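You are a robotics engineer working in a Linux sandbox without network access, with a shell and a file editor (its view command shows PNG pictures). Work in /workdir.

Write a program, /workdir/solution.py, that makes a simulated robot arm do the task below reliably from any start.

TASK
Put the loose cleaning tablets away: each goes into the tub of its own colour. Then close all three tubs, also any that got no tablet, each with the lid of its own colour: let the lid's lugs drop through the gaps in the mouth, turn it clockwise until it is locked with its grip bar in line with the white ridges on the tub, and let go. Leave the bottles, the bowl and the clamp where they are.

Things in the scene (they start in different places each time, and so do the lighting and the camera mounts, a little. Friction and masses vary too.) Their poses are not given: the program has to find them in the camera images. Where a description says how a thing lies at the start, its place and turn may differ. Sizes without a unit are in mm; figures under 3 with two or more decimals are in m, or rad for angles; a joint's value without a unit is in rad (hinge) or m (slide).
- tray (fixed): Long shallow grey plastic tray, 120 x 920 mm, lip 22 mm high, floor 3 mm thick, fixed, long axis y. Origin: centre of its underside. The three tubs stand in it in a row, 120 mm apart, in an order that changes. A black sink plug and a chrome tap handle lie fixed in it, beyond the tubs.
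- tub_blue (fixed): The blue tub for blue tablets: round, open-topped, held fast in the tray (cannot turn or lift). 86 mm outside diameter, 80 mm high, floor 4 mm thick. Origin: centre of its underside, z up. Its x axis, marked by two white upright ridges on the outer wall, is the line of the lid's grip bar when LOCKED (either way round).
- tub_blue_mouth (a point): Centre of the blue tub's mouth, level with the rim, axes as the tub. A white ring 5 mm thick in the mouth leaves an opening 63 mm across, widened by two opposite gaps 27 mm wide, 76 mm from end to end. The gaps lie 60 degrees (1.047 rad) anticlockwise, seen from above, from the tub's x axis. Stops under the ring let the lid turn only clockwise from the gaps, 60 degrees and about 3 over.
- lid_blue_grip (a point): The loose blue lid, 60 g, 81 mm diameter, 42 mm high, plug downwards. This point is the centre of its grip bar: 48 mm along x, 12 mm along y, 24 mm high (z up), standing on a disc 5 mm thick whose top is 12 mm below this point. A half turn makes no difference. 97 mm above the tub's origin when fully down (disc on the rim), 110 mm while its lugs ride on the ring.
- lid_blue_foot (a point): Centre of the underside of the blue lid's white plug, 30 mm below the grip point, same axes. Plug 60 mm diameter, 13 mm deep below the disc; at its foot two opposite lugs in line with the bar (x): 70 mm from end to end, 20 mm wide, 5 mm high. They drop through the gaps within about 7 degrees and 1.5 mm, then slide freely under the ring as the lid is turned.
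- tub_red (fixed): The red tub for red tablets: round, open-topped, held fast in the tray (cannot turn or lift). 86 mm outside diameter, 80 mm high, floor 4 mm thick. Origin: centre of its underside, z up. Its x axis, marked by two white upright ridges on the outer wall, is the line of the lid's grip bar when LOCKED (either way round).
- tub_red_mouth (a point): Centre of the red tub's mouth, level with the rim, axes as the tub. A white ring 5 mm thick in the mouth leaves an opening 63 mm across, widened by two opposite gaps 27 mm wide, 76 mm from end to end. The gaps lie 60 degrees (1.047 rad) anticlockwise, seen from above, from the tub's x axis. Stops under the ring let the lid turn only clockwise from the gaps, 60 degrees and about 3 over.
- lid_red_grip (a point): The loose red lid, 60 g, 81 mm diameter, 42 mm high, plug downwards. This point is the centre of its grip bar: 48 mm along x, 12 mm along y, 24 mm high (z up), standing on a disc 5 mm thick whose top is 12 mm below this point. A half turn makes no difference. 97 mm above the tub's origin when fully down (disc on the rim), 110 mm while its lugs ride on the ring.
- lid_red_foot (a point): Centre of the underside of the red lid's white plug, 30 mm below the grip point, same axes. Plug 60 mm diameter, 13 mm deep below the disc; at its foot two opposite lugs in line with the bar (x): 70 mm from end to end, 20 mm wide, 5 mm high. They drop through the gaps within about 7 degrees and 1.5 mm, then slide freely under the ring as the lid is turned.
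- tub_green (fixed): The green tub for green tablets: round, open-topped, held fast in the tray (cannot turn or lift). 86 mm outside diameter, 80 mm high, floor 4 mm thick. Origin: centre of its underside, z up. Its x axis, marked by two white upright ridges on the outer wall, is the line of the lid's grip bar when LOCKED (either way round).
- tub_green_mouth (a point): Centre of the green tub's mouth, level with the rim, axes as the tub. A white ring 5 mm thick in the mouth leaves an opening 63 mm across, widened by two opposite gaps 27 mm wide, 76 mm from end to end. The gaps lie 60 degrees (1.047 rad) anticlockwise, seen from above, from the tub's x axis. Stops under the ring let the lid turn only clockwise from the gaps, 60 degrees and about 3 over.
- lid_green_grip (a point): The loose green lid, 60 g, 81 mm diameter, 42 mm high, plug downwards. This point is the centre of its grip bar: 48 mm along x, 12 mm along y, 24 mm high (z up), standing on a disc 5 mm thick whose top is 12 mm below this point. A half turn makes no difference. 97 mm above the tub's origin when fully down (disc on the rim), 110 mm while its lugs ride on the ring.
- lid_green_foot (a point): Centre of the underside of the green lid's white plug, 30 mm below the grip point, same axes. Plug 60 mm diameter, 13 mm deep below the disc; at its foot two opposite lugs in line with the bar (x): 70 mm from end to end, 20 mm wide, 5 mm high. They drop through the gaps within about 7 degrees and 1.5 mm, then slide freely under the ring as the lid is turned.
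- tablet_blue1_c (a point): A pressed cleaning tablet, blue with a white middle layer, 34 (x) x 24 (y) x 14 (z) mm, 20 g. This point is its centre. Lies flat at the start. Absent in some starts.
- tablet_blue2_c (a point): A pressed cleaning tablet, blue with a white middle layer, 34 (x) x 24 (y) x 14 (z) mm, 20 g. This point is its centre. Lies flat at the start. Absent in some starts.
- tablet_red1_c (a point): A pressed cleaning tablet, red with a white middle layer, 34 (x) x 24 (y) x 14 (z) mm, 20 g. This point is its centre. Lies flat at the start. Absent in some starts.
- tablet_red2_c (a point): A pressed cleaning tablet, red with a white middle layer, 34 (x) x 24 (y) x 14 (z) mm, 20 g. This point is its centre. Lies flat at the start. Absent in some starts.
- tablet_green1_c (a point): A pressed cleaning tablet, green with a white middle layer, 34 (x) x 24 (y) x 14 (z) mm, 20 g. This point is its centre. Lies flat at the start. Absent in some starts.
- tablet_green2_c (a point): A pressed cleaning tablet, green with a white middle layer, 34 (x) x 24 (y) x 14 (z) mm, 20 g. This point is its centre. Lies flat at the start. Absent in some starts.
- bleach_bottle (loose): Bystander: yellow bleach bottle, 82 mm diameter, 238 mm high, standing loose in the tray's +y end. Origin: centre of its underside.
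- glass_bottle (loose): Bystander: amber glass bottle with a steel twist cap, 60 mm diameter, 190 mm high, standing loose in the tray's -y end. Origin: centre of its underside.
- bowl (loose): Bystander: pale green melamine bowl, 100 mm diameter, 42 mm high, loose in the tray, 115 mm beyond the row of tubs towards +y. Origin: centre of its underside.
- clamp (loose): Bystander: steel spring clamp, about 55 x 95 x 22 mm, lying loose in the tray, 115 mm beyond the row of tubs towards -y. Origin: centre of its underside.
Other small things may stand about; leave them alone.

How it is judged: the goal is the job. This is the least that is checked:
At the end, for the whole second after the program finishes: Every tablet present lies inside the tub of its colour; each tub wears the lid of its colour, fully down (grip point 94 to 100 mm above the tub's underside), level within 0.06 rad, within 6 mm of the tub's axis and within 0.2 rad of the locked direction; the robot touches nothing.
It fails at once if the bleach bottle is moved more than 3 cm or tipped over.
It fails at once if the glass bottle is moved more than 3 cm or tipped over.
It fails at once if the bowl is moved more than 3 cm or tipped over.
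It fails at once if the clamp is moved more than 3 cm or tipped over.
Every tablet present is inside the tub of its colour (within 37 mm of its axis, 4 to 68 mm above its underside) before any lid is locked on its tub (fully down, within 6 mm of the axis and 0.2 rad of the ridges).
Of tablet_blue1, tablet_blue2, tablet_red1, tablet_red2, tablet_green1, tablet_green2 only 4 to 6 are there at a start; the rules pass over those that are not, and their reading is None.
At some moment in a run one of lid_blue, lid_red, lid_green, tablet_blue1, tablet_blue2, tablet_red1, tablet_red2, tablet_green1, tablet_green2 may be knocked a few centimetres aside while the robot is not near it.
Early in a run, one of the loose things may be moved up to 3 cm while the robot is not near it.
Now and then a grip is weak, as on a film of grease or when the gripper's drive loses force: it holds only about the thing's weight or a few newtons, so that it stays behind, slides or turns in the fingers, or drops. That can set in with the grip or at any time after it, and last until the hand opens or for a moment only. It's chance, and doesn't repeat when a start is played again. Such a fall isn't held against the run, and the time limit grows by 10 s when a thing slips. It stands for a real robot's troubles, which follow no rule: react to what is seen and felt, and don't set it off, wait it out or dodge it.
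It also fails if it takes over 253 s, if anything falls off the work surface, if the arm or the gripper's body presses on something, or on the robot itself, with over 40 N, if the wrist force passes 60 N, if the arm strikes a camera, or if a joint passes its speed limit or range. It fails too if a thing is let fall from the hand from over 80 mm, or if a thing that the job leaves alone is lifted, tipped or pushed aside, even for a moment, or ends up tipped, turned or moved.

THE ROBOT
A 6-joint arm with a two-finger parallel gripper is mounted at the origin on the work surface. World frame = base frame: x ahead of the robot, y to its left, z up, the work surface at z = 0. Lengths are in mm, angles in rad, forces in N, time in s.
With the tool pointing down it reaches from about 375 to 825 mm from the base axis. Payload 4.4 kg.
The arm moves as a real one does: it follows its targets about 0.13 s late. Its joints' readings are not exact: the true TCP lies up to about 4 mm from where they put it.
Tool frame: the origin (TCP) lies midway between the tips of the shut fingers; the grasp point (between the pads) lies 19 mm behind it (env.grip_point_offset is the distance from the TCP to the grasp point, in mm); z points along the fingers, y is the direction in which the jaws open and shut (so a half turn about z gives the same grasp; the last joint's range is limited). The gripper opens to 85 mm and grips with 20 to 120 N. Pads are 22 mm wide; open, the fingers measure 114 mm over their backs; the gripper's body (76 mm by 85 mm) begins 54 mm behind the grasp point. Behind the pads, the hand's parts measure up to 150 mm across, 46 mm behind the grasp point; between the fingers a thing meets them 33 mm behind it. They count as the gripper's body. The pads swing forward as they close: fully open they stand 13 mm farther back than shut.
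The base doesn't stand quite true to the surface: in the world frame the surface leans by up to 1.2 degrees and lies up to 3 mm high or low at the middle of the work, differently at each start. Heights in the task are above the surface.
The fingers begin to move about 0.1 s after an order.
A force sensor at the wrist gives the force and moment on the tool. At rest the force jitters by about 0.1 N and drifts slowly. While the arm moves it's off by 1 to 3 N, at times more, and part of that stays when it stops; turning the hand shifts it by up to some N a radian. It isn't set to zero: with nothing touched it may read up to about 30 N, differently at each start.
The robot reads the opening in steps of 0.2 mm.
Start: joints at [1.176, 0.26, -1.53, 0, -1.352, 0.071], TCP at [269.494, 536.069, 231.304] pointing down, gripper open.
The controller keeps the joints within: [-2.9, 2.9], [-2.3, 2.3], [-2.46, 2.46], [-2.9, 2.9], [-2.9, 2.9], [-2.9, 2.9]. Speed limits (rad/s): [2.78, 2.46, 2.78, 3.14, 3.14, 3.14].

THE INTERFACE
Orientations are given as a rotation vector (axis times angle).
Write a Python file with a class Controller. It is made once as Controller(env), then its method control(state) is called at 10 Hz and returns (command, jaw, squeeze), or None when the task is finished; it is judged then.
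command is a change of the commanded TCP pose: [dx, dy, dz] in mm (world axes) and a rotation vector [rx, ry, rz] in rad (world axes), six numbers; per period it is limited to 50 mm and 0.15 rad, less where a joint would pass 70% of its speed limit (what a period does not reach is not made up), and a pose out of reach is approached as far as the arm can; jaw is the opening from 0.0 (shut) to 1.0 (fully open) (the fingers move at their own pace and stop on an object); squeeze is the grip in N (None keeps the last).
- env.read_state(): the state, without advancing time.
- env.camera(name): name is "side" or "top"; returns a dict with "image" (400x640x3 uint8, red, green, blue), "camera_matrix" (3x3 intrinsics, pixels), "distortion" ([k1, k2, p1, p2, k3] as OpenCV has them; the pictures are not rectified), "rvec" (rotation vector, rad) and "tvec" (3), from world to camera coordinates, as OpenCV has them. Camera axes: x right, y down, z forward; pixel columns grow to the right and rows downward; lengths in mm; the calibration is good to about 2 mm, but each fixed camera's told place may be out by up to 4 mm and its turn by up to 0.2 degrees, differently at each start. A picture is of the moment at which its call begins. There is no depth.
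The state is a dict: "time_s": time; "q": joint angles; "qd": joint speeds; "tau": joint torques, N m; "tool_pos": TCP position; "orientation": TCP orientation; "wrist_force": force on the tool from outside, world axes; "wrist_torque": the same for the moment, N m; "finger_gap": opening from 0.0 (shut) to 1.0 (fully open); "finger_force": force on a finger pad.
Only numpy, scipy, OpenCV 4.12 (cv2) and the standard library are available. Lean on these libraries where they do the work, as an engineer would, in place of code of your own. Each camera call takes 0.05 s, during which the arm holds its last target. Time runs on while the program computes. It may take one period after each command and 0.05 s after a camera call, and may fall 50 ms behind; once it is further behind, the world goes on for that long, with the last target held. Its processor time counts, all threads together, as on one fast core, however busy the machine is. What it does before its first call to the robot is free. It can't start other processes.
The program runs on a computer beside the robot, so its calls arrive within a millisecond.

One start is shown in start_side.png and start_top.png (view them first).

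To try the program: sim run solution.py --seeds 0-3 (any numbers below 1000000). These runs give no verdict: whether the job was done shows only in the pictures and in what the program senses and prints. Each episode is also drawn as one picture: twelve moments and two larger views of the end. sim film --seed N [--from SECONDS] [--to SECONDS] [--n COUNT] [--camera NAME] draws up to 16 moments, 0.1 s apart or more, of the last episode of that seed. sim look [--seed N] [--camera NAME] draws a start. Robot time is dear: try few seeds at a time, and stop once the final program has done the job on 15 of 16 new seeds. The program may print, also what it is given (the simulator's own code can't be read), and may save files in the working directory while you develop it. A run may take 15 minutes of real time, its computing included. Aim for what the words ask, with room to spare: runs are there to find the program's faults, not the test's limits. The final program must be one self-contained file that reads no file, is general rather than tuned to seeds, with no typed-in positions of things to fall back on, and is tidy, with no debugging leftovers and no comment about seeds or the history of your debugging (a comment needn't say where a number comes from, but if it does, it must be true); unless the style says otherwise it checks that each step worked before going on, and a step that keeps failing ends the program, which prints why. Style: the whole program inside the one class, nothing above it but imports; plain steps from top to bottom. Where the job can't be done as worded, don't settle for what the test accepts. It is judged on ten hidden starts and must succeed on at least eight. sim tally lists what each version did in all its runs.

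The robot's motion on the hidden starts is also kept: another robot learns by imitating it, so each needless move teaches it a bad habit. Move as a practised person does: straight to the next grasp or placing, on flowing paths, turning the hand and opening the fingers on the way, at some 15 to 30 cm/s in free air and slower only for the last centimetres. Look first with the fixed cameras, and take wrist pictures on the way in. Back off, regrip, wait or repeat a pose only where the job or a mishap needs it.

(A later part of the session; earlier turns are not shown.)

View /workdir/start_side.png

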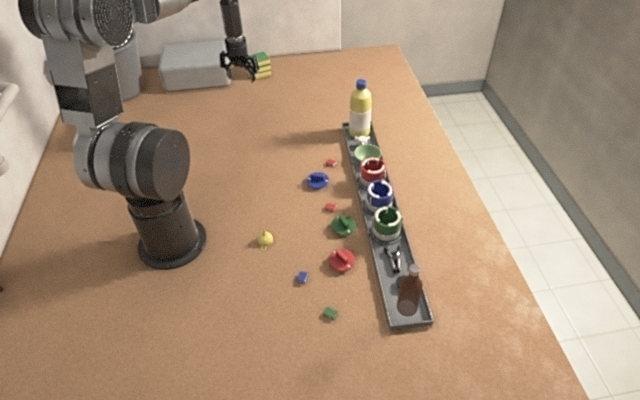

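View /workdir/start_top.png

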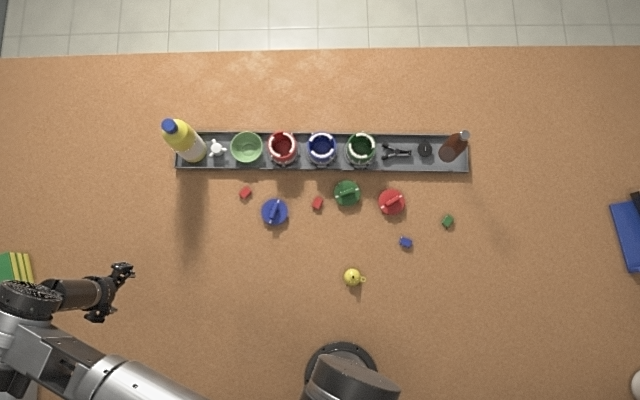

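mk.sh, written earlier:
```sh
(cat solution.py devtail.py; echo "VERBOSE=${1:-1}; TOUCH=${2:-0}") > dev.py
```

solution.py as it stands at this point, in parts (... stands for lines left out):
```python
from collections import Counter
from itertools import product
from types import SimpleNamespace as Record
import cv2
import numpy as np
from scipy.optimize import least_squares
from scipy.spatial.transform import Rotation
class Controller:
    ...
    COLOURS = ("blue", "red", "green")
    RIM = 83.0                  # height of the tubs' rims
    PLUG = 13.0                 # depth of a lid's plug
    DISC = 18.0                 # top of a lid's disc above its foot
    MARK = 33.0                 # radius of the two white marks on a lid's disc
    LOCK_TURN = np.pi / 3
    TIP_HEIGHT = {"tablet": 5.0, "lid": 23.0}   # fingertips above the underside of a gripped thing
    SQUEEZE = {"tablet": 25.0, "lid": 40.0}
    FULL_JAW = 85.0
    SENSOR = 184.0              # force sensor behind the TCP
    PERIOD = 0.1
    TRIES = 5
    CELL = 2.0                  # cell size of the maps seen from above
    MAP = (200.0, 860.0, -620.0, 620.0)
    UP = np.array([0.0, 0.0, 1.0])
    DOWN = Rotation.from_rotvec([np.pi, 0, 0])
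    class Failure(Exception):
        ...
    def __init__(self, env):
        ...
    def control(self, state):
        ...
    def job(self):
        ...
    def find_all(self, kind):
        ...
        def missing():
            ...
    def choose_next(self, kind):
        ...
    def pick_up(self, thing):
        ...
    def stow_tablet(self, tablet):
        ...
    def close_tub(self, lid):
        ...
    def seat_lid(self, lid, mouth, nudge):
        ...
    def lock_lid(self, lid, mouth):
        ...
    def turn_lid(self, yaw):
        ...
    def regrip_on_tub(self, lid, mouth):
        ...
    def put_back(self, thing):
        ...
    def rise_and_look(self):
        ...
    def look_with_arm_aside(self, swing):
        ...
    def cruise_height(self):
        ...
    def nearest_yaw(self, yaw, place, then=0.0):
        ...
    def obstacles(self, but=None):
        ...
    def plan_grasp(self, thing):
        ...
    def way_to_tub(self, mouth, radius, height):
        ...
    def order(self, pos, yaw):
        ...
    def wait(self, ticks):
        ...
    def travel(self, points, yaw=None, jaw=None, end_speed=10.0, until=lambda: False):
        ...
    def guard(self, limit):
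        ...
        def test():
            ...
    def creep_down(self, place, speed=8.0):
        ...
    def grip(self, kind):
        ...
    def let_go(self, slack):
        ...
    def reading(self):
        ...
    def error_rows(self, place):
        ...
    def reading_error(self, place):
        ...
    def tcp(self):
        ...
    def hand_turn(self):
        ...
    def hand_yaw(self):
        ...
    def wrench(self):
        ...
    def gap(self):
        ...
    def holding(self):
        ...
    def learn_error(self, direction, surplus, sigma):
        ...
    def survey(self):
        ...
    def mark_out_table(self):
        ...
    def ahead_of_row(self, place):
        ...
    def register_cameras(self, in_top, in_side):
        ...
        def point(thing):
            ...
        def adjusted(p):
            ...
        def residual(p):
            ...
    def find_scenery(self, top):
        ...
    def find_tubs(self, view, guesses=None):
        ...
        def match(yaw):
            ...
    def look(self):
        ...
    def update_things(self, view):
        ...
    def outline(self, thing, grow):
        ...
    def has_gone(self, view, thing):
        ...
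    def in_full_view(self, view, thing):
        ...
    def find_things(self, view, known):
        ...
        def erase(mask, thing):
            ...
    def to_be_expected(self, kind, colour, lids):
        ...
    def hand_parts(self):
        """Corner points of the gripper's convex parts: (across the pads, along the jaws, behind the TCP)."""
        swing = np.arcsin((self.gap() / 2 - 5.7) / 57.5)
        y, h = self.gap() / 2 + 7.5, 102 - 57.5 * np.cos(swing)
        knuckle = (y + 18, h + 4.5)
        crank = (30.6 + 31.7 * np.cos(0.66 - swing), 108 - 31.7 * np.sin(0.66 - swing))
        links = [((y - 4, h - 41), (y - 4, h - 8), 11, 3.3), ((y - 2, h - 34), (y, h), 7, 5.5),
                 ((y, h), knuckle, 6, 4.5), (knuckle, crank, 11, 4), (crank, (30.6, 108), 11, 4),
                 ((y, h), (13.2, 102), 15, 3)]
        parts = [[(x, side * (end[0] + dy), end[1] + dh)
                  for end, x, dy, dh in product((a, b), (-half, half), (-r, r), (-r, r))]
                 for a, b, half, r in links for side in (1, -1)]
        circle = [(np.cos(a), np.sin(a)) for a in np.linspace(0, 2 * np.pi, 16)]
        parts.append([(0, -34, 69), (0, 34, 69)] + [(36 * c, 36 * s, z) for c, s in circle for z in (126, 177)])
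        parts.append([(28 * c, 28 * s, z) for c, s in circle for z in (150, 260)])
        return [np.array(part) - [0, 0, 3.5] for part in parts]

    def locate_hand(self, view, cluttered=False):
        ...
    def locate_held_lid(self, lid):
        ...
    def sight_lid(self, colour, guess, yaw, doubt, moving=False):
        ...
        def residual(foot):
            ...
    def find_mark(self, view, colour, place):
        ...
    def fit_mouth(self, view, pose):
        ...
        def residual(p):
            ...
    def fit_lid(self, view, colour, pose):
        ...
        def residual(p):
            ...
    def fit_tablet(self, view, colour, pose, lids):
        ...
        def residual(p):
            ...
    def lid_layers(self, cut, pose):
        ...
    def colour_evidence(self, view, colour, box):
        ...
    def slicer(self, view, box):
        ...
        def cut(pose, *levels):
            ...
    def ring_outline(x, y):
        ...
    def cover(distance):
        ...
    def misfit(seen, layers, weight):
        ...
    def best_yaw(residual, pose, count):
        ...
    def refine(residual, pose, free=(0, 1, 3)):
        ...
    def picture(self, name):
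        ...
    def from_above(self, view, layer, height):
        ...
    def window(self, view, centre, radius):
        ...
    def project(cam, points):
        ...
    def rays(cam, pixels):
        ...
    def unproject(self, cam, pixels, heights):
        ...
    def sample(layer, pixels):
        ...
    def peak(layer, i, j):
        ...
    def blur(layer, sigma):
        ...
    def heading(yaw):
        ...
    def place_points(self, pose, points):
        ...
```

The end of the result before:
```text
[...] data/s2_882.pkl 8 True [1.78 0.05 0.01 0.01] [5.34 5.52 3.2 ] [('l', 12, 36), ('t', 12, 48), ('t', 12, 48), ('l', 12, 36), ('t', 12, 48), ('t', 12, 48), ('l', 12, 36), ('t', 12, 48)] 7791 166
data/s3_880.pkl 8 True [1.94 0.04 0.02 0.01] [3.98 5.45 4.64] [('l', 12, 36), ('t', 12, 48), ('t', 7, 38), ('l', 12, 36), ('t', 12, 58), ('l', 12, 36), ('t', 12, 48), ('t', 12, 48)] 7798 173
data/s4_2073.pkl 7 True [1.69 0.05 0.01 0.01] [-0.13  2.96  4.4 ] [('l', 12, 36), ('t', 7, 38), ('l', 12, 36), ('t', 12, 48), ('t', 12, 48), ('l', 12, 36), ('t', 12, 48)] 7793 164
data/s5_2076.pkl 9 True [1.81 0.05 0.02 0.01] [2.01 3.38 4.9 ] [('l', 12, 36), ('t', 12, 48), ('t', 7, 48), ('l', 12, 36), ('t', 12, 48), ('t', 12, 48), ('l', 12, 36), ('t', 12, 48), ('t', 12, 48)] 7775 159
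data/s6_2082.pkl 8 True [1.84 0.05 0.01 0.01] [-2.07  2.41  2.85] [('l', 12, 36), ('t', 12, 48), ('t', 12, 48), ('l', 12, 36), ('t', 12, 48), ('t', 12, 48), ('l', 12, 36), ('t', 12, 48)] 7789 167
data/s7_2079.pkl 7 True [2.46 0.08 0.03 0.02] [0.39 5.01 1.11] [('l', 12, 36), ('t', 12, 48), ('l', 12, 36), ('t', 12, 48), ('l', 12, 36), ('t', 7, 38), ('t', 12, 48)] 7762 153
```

```bash
cd /workdir; sed -i 's/return \[np.array(part) - \[0, 0, 3.5\] for part in parts\]/return [np.array(part) for part in parts]/' solution.py; mkdir -p oldlogs; mv logs/* oldlogs; sh mk.sh 1 2; time sim run dev.py --seeds 1-3
```

```text
seed 1: ran (89.42 s, 1.07 s of it while the program computed)
  peaks (forces smoothed over 0.04 s; joint_speed as a share of its limit): {'wrist_N': 23.16, 'joint_speed': 0.43}
  printed:
    logs/220795_7984.pkl
    0.1 hand [265.88 536.62 226.5 ] [ 1.16 -6.29] e [0.94 5.76 1.26]
    0.1 hand [265.88 536.62 226.5 ] [-0.45 -0.53] e [0.73 5.6  1.79]
    0.1 survey [('lb', [372.0, 295.0]), ('tb', [415.0, 78.0]), ('tb', [501.0, 312.0]), ('lr', [515.0, -223.0]), ('tr', [450.0, -50.0]), ('lg', [493.0, 94.0]), ('tg', [407.0, -159.0])]
    0.1 pick tablet blue [500.91 312.19   0.     1.94] room 12 open 48
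    3.0 hand [496.37 314.8   98.34] [ 1.18 -0.3 ] e [1.32 3.63 1.56]
    7.2 touch [499.36 308.68  -3.64] [500.68 312.27  -2.1 ] 48.05386416861827
    8.3 grip tablet 23.0 28 [500.25 312.12   5.15] [-0.66 -0.07  0.15]
    12.5 pick tablet red [449.51 -50.32   0.     1.8 ] room 12 open 48
    14.2 hand [461.7  -55.21  98.08] [-0.03 -0.09] e [1.23 1.75 1.11]
    18.1 touch [448.01 -51.88  -1.91] [449.22 -50.08  -0.79] 48.05386416861827
    19.2 grip tablet 23.0 29 [448.68 -50.02   5.11] [-0.83  0.3   0.11]
    22.5 pick tablet blue [414.85  78.36   0.     1.61] room 7 open 38
    24.2 hand [428.4   77.53  98.42] [ 0.23 -0.48] e [1.25 2.66 1.38]
    27.6 touch [413.28  75.72  -1.07] [414.51  78.41   0.31] 38.0708430913349
    28.6 grip tablet 23.0 29 [414.15  78.38   5.08] [-0.7   0.02  0.08]
    32.2 pick tablet green [ 407.12 -158.68    0.      0.2 ] room 12 open 48
    34.2 hand [ 417.45 -160.82   94.04] [ 1.   -3.23] e [1.91 3.18 1.29]
    37.9 touch [ 404.9  -161.8    -1.43] [ 406.81 -158.56   -0.13] 48.05386416861827
    39.0 grip tablet 23.2 29 [ 406.29 -158.42    5.15] [-0.83  0.26  0.15]
    42.4 pick lid green [492.61  93.64   0.     1.43] room 12 open 36
    44.1 hand [506.45  84.87 107.17] [-0.27  0.29] e [1.55 3.32 1.27]
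    45.4 grip lid 11.0 43 [492.41  93.81  23.  ] [-0.19  0.18 -0.  ]
    47.4 sight green -7-9 [ 3.72  1.29 -3.17] vs tcp [  5.23  -2.07 -41.77] yaw 1.022 e [1.76 2.32 1.03]
    48.8 sight green -8-9 [-5.83  2.44  6.17] vs tcp [  0.14  -0.07 -22.36] yaw 1.022 e [1.76 2.34 1.04]
    48.9 sight green -8-9 [-5.08  2.48  4.86] vs tcp [  1.04  -0.02 -23.23] yaw 1.022 e [1.76 2.34 1.04]
    51.3 sight green -9-9 [  5.5   14.01 -30.23] vs tcp [  7.17  14.47 -40.13] yaw 1.022 e [1.76 2.31 1.03]
    52.8 sight green -8-9 [ -0.42  -1.17 -12.66] vs tcp [  0.81  -0.7  -22.57] yaw -0.025 e [1.76 2.31 1.03]
    53.1 pick lid red [ 515.01 -223.4     0.      0.28] room 12 open 36
    54.9 hand [ 519.96 -223.19  114.96] [-0.01 -0.81] e [2.05 2.91 1.07]
    56.3 grip lid 11.2 42 [ 515.02 -223.18   23.34] [0.02 0.22 0.34]
    58.8 sight red -7-9 [ 5.78 -1.14 -5.14] vs tcp [  6.9    0.5  -44.41] yaw 1.141 e [1.62 2.82 1.08]
    60.1 sight red -8-9 [  3.54   0.44 -22.13] vs tcp [ 10.86   0.78 -53.54] yaw 1.139 e [1.62 2.85 1.09]
    61.6 sight red -8-9 [-4.93  2.19  9.5 ] vs tcp [  2.16   0.1  -21.9 ] yaw 0.092 e [1.62 2.86 1.09]
    61.6 s: the red lid did not lock
    63.1 sight red 89-9 [-2.63  0.15  2.33] vs tcp [  3.76  -0.11 -29.87] yaw 1.134 e [1.62 2.85 1.09]
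    65.3 sight red -8-9 [-2.91  0.66  0.19] vs tcp [  0.61  -0.17 -20.87] yaw 1.139 e [1.62 2.84 1.09]
    65.3 s: the red lid caught on the ring
    65.9 sight red -8-9 [-2.92  0.77  0.09] vs tcp [  0.6   -0.05 -20.97] yaw 1.139 e [1.62 2.84 1.09]
    67.9 sight red -8-9 [ 0.22 -0.44 -1.28] vs tcp [  0.68  -0.61 -20.15] yaw 1.139 e [1.62 2.82 1.08]
    67.9 s: the red lid caught on the ring
    68.5 sight red -7-9 [-1.93  0.14  0.65] vs tcp [  1.66   0.88 -21.46] yaw 1.138 e [1.62 2.84 1.09]
    70.5 sight red -9-9 [ -1.07   0.49 -14.64] vs tcp [  1.7    1.31 -23.43] yaw 1.139 e [1.62 2.83 1.09]
    72.0 sight red -9-9 [ -0.79  -1.39 -13.09] vs tcp [  1.94  -0.54 -21.52] yaw 0.092 e [1.62 2.83 1.09]
    72.4 pick lid blue [371.78 295.34   0.     1.37] room 12 open 36
    74.5 hand [380.04 290.82 117.27] [-0.18 -0.1 ] e [1.2  4.46 1.52]
    75.8 grip lid 11.0 43 [371.87 295.71  23.53] [0.09 0.36 0.53]
    79.0 sight blue -9-9 [-1.84  0.37 18.3 ] vs tcp [ -0.75  -1.77 -21.97] yaw 0.964 e [1.97 2.32 0.98]
    81.7 sight blue 89-9 [ 1.09 -0.23 -5.16] vs tcp [ -1.01  -1.86 -23.16] yaw 0.965 e [1.97 2.3  0.98]
    81.7 s: the blue lid caught on the ring
    82.4 sight blue 79-9 [0.35 1.64 1.65] vs tcp [  0.61  -0.41 -25.08] yaw 0.966 e [1.97 2.32 0.98]
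    85.0 sight blue -9-9 [ -1.03   0.88 -12.84] vs tcp [  0.38  -0.48 -25.39] yaw 0.965 e [1.97 2.32 0.98]
    86.5 sight blue -9-- [ -1.23   0.37 -11.67] vs tcp [ -0.2   -0.89 -24.23] yaw -0.082 e [1.97 2.32 0.98]
    Done: the tablets are put away and the three lids are locked.
seed 2: ran (96.13 s, 0.53 s of it while the program computed)
  peaks (forces smoothed over 0.04 s; joint_speed as a share of its limit): {'wrist_N': 44.6, 'joint_speed': 0.45}
  printed:
    logs/220794_7983.pkl
    0.1 hand [271.92 538.46 226.78] [ 6.4  -4.57] e [5.93 4.51 0.89]
    0.1 hand [271.92 538.46 226.78] [-0.82 -0.07] e [5.53 4.46 0.97]
    0.1 survey [('lb', [484.0, 11.0]), ('tb', [439.0, 123.0]), ('tb', [473.0, -337.0]), ('lr', [498.0, -214.0]), ('tr', [510.0, 105.0]), ('tr', [441.0, -115.0]), ('lg', [484.0, 230.0]), ('tg', [437.0, 331.0])]
    0.1 pick tablet green [437.41 331.04   0.     1.01] room 12 open 48
    2.2 hand [433.74 333.52  99.08] [ 2.55 -1.19] e [5.52 3.14 1.43]
    6.5 touch [431.56 327.77  -3.68] [437.06 330.89  -2.25] 48.05386416861827
    7.6 grip tablet 23.0 28 [436.95 330.8    5.3 ] [-0.46 -0.25  0.3 ]
    11.9 pick tablet red [ 440.76 -114.56    0.      0.81] room 12 open 48
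    13.5 hand [ 450.23 -114.68   95.48] [ 3.51 -2.44] e [7.21 2.8  1.69]
    18.0 touch [ 433.08 -116.85   -4.7 ] [ 440.31 -114.02   -3.01] 48.05386416861827
    19.2 grip tablet 23.0 28 [ 440.34 -113.82    5.54] [-0.42  0.74  0.54]
    22.7 pick tablet red [509.73 104.86   0.     2.15] room 12 open 48
    24.4 hand [514.59 103.7   92.6 ] [1.92 0.31] e [7.37 2.7  1.68]
    29.0 touch [501.86 102.52  -4.71] [509.2  105.25  -3.03] 48.05386416861827
    30.2 grip tablet 23.0 28 [509.11 105.37   5.51] [-0.62  0.51  0.51]
    33.1 pick tablet blue [439.26 123.08   0.     1.69] room 12 open 48
    34.7 hand [446.84 119.55  97.77] [0.13 0.29] e [7.19 2.87 1.65]
    39.0 touch [431.65 120.39  -4.08] [438.79 123.3   -2.43] 48.05386416861827
    40.2 grip tablet 23.0 28 [438.72 123.42   5.54] [-0.54  0.34  0.54]
    43.5 pick tablet blue [ 473.36 -337.22    0.      1.05] room 12 open 48
    45.7 hand [ 469.72 -336.51   91.04] [-1.63  0.71] e [7.3  1.92 1.63]
    50.5 touch [ 465.84 -338.2    -5.28] [ 473.12 -336.27   -3.65] 48.05386416861827
    51.7 grip tablet 23.0 28 [ 473.31 -336.05    5.49] [-0.04  1.17  0.49]
    55.4 pick lid blue [483.58  10.69   0.     0.05] room 12 open 36
    56.9 hand [494.15   6.34 105.94] [ 0.78 -1.11] e [7.37 2.51 1.83]
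    58.2 grip lid 11.0 43 [483.3   10.91  22.99] [-0.28  0.21 -0.01]
    60.1 sight blue -9-9 [-3.29  0.42 17.26] vs tcp [ -1.55  -1.14 -21.58] yaw 0.371 e [8.17 2.14 1.82]
    61.1 sight blue -9-9 [ 1.08 -1.45 -3.22] vs tcp [ -1.03  -1.84 -27.16] yaw 0.37 e [8.19 2.13 1.82]
    61.1 s: the blue lid caught on the ring
    61.8 sight blue -9-9 [-0.43 -0.49  4.34] vs tcp [ -1.28  -1.84 -26.45] yaw 0.369 e [8.18 2.13 1.82]
    63.9 sight blue -9-9 [  1.15   1.11 -13.32] vs tcp [ -0.2   -0.78 -27.21] yaw 0.37 e [8.19 2.13 1.82]
    65.4 sight blue 9--- [  0.17  -0.02 -10.24] vs tcp [ -0.43  -1.81 -23.57] yaw -0.677 e [8.18 2.13 1.82]
    65.7 pick lid red [ 498.13 -214.12    0.      1.22] room 12 open 36
    67.5 hand [ 496.89 -213.86  118.36] [-0.53  0.64] e [7.37 2.02 1.78]
    68.9 grip lid 11.0 43 [ 498.03 -213.77   23.21] [-0.11  0.35  0.21]
    72.1 sight red -8-9 [-2.9  -2.83 16.91] vs tcp [ -1.56  -2.61 -22.65] yaw 0.492 e [8.09 2.27 1.78]
    74.8 sight red -9-9 [ 3.72  0.88 -2.82] vs tcp [  0.2   -1.43 -23.62] yaw 0.492 e [8.11 2.27 1.77]
    74.8 s: the red lid caught on the ring
    75.5 sight red -9-9 [ 1.32  1.01 -3.02] vs tcp [  0.73  -0.74 -24.21] yaw 0.493 e [8.1  2.27 1.78]
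    77.8 sight red -9-9 [  0.5    0.57 -12.59] vs tcp [  1.1   -0.1  -23.98] yaw 0.492 e [8.09 2.27 1.78]
    79.3 sight red ---9 [  0.02   0.28 -10.69] vs tcp [  0.21  -0.5  -22.02] yaw -0.555 e [8.09 2.27 1.78]
    79.7 pick lid green [484.46 230.01   0.     0.6 ] room 12 open 36
    81.4 hand [485.15 228.28 118.09] [-0.16 -2.12] e [7.15 2.97 2.19]
    82.7 grip lid 11.0 42 [484.12 230.67  23.12] [-0.34  0.65  0.12]
    85.5 sight green 97-7 [ 2.71 -3.41  0.21] vs tcp [  3.93  -4.44 -39.02] yaw 1.184 e [8.06 1.97 2.15]
    87.0 sight green 98-8 [ -5.87  -3.28 -33.17] vs tcp [ -0.7   -8.23 -58.19] yaw 1.184 e [8.03 1.98 2.15]
    88.5 sight green -7-- [-1.66  0.55  3.27] vs tcp [  1.6   -4.1  -21.52] yaw 0.136 e [8.04 1.98 2.15]
    88.5 s: the green lid did not lock
    90.0 sight green 98-7 [  2.49  -8.43 -31.04] vs tcp [  0.78  -8.61 -57.36] yaw 1.173 e [8.07 1.97 2.15]
    90.3 sight green 88-8 [ 4.53 -2.   -9.53] vs tcp [  3.12  -6.47 -35.72] yaw 1.184 e [8.07 1.98 2.15]
    90.4 sight green 99-9 [  0.67   2.44 -10.42] vs tcp [  0.74  -4.97 -36.05] yaw 1.18 e [8.06 1.99 2.15]
    91.3 sight green 88-9 [ 1.53  1.15 -6.86] vs tcp [  2.38  -3.9  -29.66] yaw 1.184 e [8.06 1.98 2.15]
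    91.4 sight green 98-7 [ -0.69  -3.44 -28.6 ] vs tcp [ -0.33  -8.41 -51.74] yaw 1.184 e [8.06 1.98 2.15]
    91.7 sight green 97-9 [  4.46   0.07 -12.22] vs tcp [  4.48  -5.44 -35.36] yaw 1.184 e [8.06 1.98 2.15]
    93.2 sight green -7-- [  1.79  -0.61 -35.29] vs tcp [ -6.3   -7.3  -60.07] yaw 0.136 e [8.1  1.98 2.15]
    Done: the tablets are put away and the three lids are locked.
seed 3: stopped at 112.97 s: the program stopped with an error, or used up its computing time (112.97 s, 0.47 s of it while the program computed)
  peaks (forces smoothed over 0.04 s; joint_speed as a share of its limit): {'wrist_N': 56.65, 'joint_speed': 0.52}
  printed:
    Traceback (most recent call last):
      File "/workdir/dev.py", line 975, in control
        s.put('states', (st, getattr(s, 'sent', [None])[0], getattr(s, 'yaw', 0), s.jaw, time.process_time() - t0))
        ~~~~~^^^^^^^^^^^^^^^^^^^^^^^^^^^^^^^^^^^^^^^^^^^^^^^^^^^^^^^^^^^^^^^^^^^^^^^^^^^^^^^^^^^^^^^^^^^^^^^^^^^^^^
      File "/workdir/dev.py", line 938, in put
        pickle.dump((k, v), s.f); s.f.flush()
                                  ~~~~~~~~~^^
    OSError: [Errno 27] File too large
    logs/220795_7982.pkl
    0.1 hand [272.86 536.23 233.41] [ 2.82 -0.38] e [2.71 0.47 0.08]
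    0.1 hand [272.86 536.23 233.41] [ 1.39 -1.06] e [3.41 0.19 1.12]
    0.1 survey [('lb', [487.0, 2.0]), ('tb', [441.0, -122.0]), ('lr', [483.0, 221.0]), ('tr', [506.0, -121.0]), ('tr', [441.0, 101.0]), ('lg', [497.0, -229.0]), ('tg', [479.0, -331.0])]
    0.1 pick tablet red [440.61 101.34   0.     0.79] room 12 open 48
    2.9 hand [440.96 108.94  99.45] [2.29 0.07] e [ 3.47 -0.17  0.75]
    8.3 touch [436.75 101.9   -6.47] [440.22 101.73  -5.72] 48.05386416861827
    9.6 grip tablet 22.8 27 [441.66 102.16   6.54] [1.05 0.82 1.54]
    12.8 pick tablet red [ 505.6  -120.87    0.      2.83] room 12 open 48
    14.4 hand [ 512.48 -118.67   94.57] [ 0.26 -2.47] e [3.85 1.03 1.03]
    20.0 touch [ 501.32 -121.68   -7.03] [ 505.17 -120.64   -5.99] 48.05386416861827
    21.3 grip tablet 22.7 26 [ 506.71 -120.81    6.64] [1.11 0.06 1.64]
    24.2 pick tablet blue [ 440.92 -121.98    0.      2.54] room 12 open 48
    25.8 hand [ 450.98 -119.66   98.25] [-0.1  -1.32] e [3.89 1.52 1.22]
    31.3 touch [ 436.66 -123.22   -7.29] [ 440.56 -121.69   -6.06] 48.05386416861827
    32.6 grip tablet 22.7 26 [ 442.15 -121.65    6.55] [1.23 0.33 1.55]
    35.8 gone [('tg', [478.8, -330.6, 0.0, 2.3])] new [('tg', [455.3, -260.5, 0.0, 2.3])]
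    36.0 pick tablet green [ 455.33 -260.52    0.      2.29] room 6 open 58
    38.3 hand [ 456.72 -265.07  100.41] [-1.08  2.7 ] e [3.27 0.63 1.22]
    44.7 touch [ 447.19 -264.56   -9.68] [ 450.45 -263.94   -8.46] 58.03688524590164
    46.0 grip tablet 32.3 24 [ 452.03 -264.91    6.93] [ 1.2  -0.42  1.93]
    48.9 pick lid green [ 497.15 -229.25    0.      2.91] room 12 open 36
    50.2 hand [ 508.81 -223.89  107.47] [ 0.57 -1.07] e [3.58 0.83 1.36]
    51.5 grip lid 10.8 42 [ 496.96 -228.88   23.03] [-0.19  0.37  0.03]
    53.7 sight green 9--- [-2.16 -4.78 14.34] vs tcp [ -0.11  -3.78 -23.11] yaw -1.444 e [3.88 0.91 1.37]
    56.0 sight green 9--- [ 1.21 -0.42 -0.3 ] vs tcp [ -0.34  -3.52 -22.61] yaw -1.442 e [3.89 0.91 1.37]
    56.0 s: the green lid caught on the ring
    56.6 sight green 9--- [ 1.28 -0.42 -0.29] vs tcp [ -0.1   -3.56 -22.58] yaw -1.442 e [3.89 0.91 1.37]
    59.2 sight green 9--- [ 0.86 -0.31 -1.22] vs tcp [  0.47  -3.56 -22.35] yaw -1.442 e [3.89 0.91 1.37]
    59.2 s: the green lid caught on the ring
    59.8 sight green 9--- [ 0.91 -0.37 -0.52] vs tcp [  0.36  -3.61 -22.33] yaw -1.442 e [3.89 0.91 1.37]
    62.3 sight green 9--- [ 0.69 -0.26 -1.05] vs tcp [  0.38  -3.53 -22.34] yaw -1.442 e [3.89 0.91 1.37]
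    62.3 s: the green lid caught on the ring
    62.9 sight green 98-- [-0.01 -1.02 -0.65] vs tcp [ -0.46  -4.27 -22.56] yaw -1.442 e [3.89 0.91 1.37]
    65.4 sight green 9--- [-0.81  0.28 -2.16] vs tcp [ -0.76  -3.05 -23.05] yaw -1.442 e [3.89 0.91 1.37]
    65.4 s: the green lid caught on the ring
    66.0 sight green 99-- [-1.2  -1.66 -0.11] vs tcp [  1.7   -5.49 -24.2 ] yaw -1.443 e [3.88 0.91 1.37]
    68.5 sight green 997- [  0.86  -1.35 -28.58] vs tcp [  3.01  -6.99 -51.05] yaw -1.442 e [3.89 0.91 1.37]
    69.3 sight green 9-8- [-0.59  2.28 -1.11] vs tcp [  1.56  -3.36 -22.94] yaw -1.757 e [3.89 0.91 1.37]
    69.3 s: the green lid did not lock
    75.2 gone [] new [('lg', [500.7, -220.3, 0.0, 2.9])]
    76.8 gone [('lg', [500.7, -220.3, 0.0, 2.9])] new [('lg', [497.6, -239.4, 0.0, 2.8])]
    76.8 s: the green lid did not go into its tub
    76.8 pick lid green [ 497.61 -239.43    0.      2.8 ] room 12 open 36
    77.3 hand [ 498.74 -240.91  100.35] [ 0.19 -3.93] e [3.78 1.76 1.45]
    78.7 grip lid 10.8 42 [ 497.76 -239.33   23.64] [0.15 0.1  0.64]
    80.7 sight green 9--- [-3.21 -4.29 14.23] vs tcp [ -1.14  -3.06 -23.72] yaw -1.444 e [4.08 1.73 1.44]
    83.3 sight green 98-- [ 2.01 -0.56 -1.51] vs tcp [ -2.14  -2.7  -25.01] yaw -1.442 e [4.09 1.73 1.44]
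    83.3 s: the green lid caught on the ring
    83.9 sight green 9--- [ 1.18  0.87 -0.69] vs tcp [ -0.48  -1.66 -24.94] yaw -1.442 e [4.09 1.73 1.44]
    85.8 sight green 9--- [ 0.25 -0.15 -4.34] vs tcp [ -0.08  -1.59 -26.55] yaw -1.442 e [4.08 1.73 1.44]
    85.8 s: the green lid caught on the ring
    86.5 sight green 99-- [ 11.05 -28.19   2.04] vs tcp [ 12.6  -30.47 -27.92] yaw -1.443 e [4.08 1.72 1.44]
    87.5 sight green 9--- [ -0.67  -0.22 -28.43] vs tcp [ 13.   -32.91 -53.15] yaw -1.442 e [4.06 1.65 1.44]
    89.0 sight green 8--- [15.15 -0.62 -2.99] vs tcp [ -3.2  -19.04 -27.93] yaw -2.489 e [4.12 1.71 1.44]
    89.0 s: the green lid did not lock
    90.5 sight green -9-- [ 25.01 -25.74 -28.5 ] vs tcp [ 15.33 -45.35 -53.6 ] yaw -1.457 e [4.11 1.7  1.44]
    90.8 sight green 99-- [  2.52  -0.   -33.74] vs tcp [ 14.93 -39.93 -59.15] yaw -1.442 e [4.07 1.63 1.43]
    92.3 sight green -8-9 [-23.18 -14.78   2.89] vs tcp [-51.4  -45.57 -21.99] yaw -2.489 e [4.15 1.7  1.44]
    92.3 s: the green lid did not lock
    93.8 sight green -9-- [ 29.75  -9.74 -32.24] vs tcp [ 16.74 -41.25 -58.48] yaw -1.458 e [4.12 1.68 1.44]
    94.1 sight green 99-- [  1.94   0.26 -31.76] vs tcp [ 14.55 -40.   -57.66] yaw -1.442 e [4.07 1.63 1.43]
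    95.6 sight green ---9 [ -0.93 -18.74 -11.52] vs tcp [-23.19 -48.51 -36.66] yaw -2.489 e [4.13 1.69 1.44]
    96.0 pick lid blue [487.44   2.16   0.     2.53] room 12 open 36
    98.1 hand [492.09  -2.33 114.2 ] [-0.67 -0.44] e [3.71 1.3  1.47]
    99.4 grip lid 11.0 43 [487.37   2.44  23.25] [-0.07  0.28  0.25]
    101.2 gone [] new [('lb', [482.5, -2.3, 0.0, 2.5])]
    101.2 s: the blue lid slipped out of the fingers
    101.2 pick lid blue [482.53  -2.32   0.     2.54] room 12 open 36
    101.8 hand [481.88  -2.59 107.55] [-0.91 -1.46] e [3.57 1.32 1.69]
    103.2 grip lid 11.0 43 [482.72  -2.07  23.58] [0.19 0.25 0.58]
    105.3 sight blue -9-9 [-4.8  -9.68 15.98] vs tcp [ -3.39  -8.05 -23.55] yaw 0.594 e [3.59 1.52 1.72]
    107.9 sight blue -9-9 [ 3.21  0.92 -0.03] vs tcp [ -3.47  -7.64 -24.16] yaw 0.596 e [3.59 1.53 1.71]
    107.9 s: the blue lid caught on the ring
    108.5 sight blue -9-9 [ 1.44  0.26 -1.27] vs tcp [ -3.4   -7.9  -25.64] yaw 0.597 e [3.59 1.52 1.71]
    109.6 sight blue -9-9 [ 0.62  0.81 -2.25] vs tcp [ -3.31  -7.17 -25.02] yaw 0.596 e [3.59 1.52 1.71]
    109.6 s: the blue lid caught on the ring
    110.2 sight blue -9-9 [-0.94  0.2   4.74] vs tcp [ -3.52  -7.46 -24.21] yaw 0.596 e [3.59 1.52 1.71]
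    Traceback (most recent call last):
      File "/workdir/dev.py", line 972, in control
        r = Base.control(s, st)
      File "/workdir/dev.py", line 57, in control
        return next(self.steps, None)
      File "/workdir/dev.py", line 71, in job
        trouble = (yield from self.pick_up(thing)) or (yield from put_away(thing))
                                                       ^^^^^^^^^^^^^^^^^^^^^^^^^^
      File "/workdir/dev.py", line 165, in close_tub
        if (yield from self.seat_lid(lid, mouth, nudge)) and (yield from self.lock_lid(lid, mouth)):
            ^^^^^^^^^^^^^^^^^^^^^^^^^^^^^^^^^^^^^^^^^^^
      File "/workdir/dev.py", line 189, in seat_lid
        foot = self.sight_lid(lid.colour, mouth[:3] + (self.tcp() - goal)[2] * self.UP, self.yaw, (1.5, 1.5, 10))
      File "/workdir/dev.py", line 954, in sight_lid
        s.nm = ''; s.tag = 'sight'; r = Base.sight_lid(s, c, g, yaw, *a, **k); s.tag = ''
                                        ~~~~~~~~~~~~~~^^^^^^^^^^^^^^^^^^^^^^^
      File "/workdir/dev.py", line 708, in sight_lid
        shots = [(self.picture(name), self.tcp()) for name in ("side", "top")]
                  ~~~~~~~~~~~~^^^^^^
      File "/workdir/dev.py", line 858, in picture
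        shot = self.env.camera(name)
      File "/workdir/dev.py", line 940, in cam
        st = s.real.read_state(); d = s.real.camera(n); s.put('shots', (n, st, d, s.tag)); return d
                                                        ~~~~~^^^^^^^^^^^^^^^^^^^^^^^^^^^^
      File "/workdir/dev.py", line 938, in put
        pickle.dump((k, v), s.f); s.f.flush()
        ~~~~~~~~~~~^^^^^^^^^^^^^
    OSError: [Errno 27] File too large
    
    Exception ignored in: <_io.BufferedWriter name='logs/220795_7982.pkl'>
    OSError: [Errno 27] File too large
seed 1 drawn, picture: /workdir/pics/film_13_1.png
seed 2 drawn, picture: /workdir/pics/film_13_2.png
seed 3 drawn, picture: /workdir/pics/film_13_3.png
3 run

real	4m58.224s
user	0m0.058s
sys	0m0.025s
```

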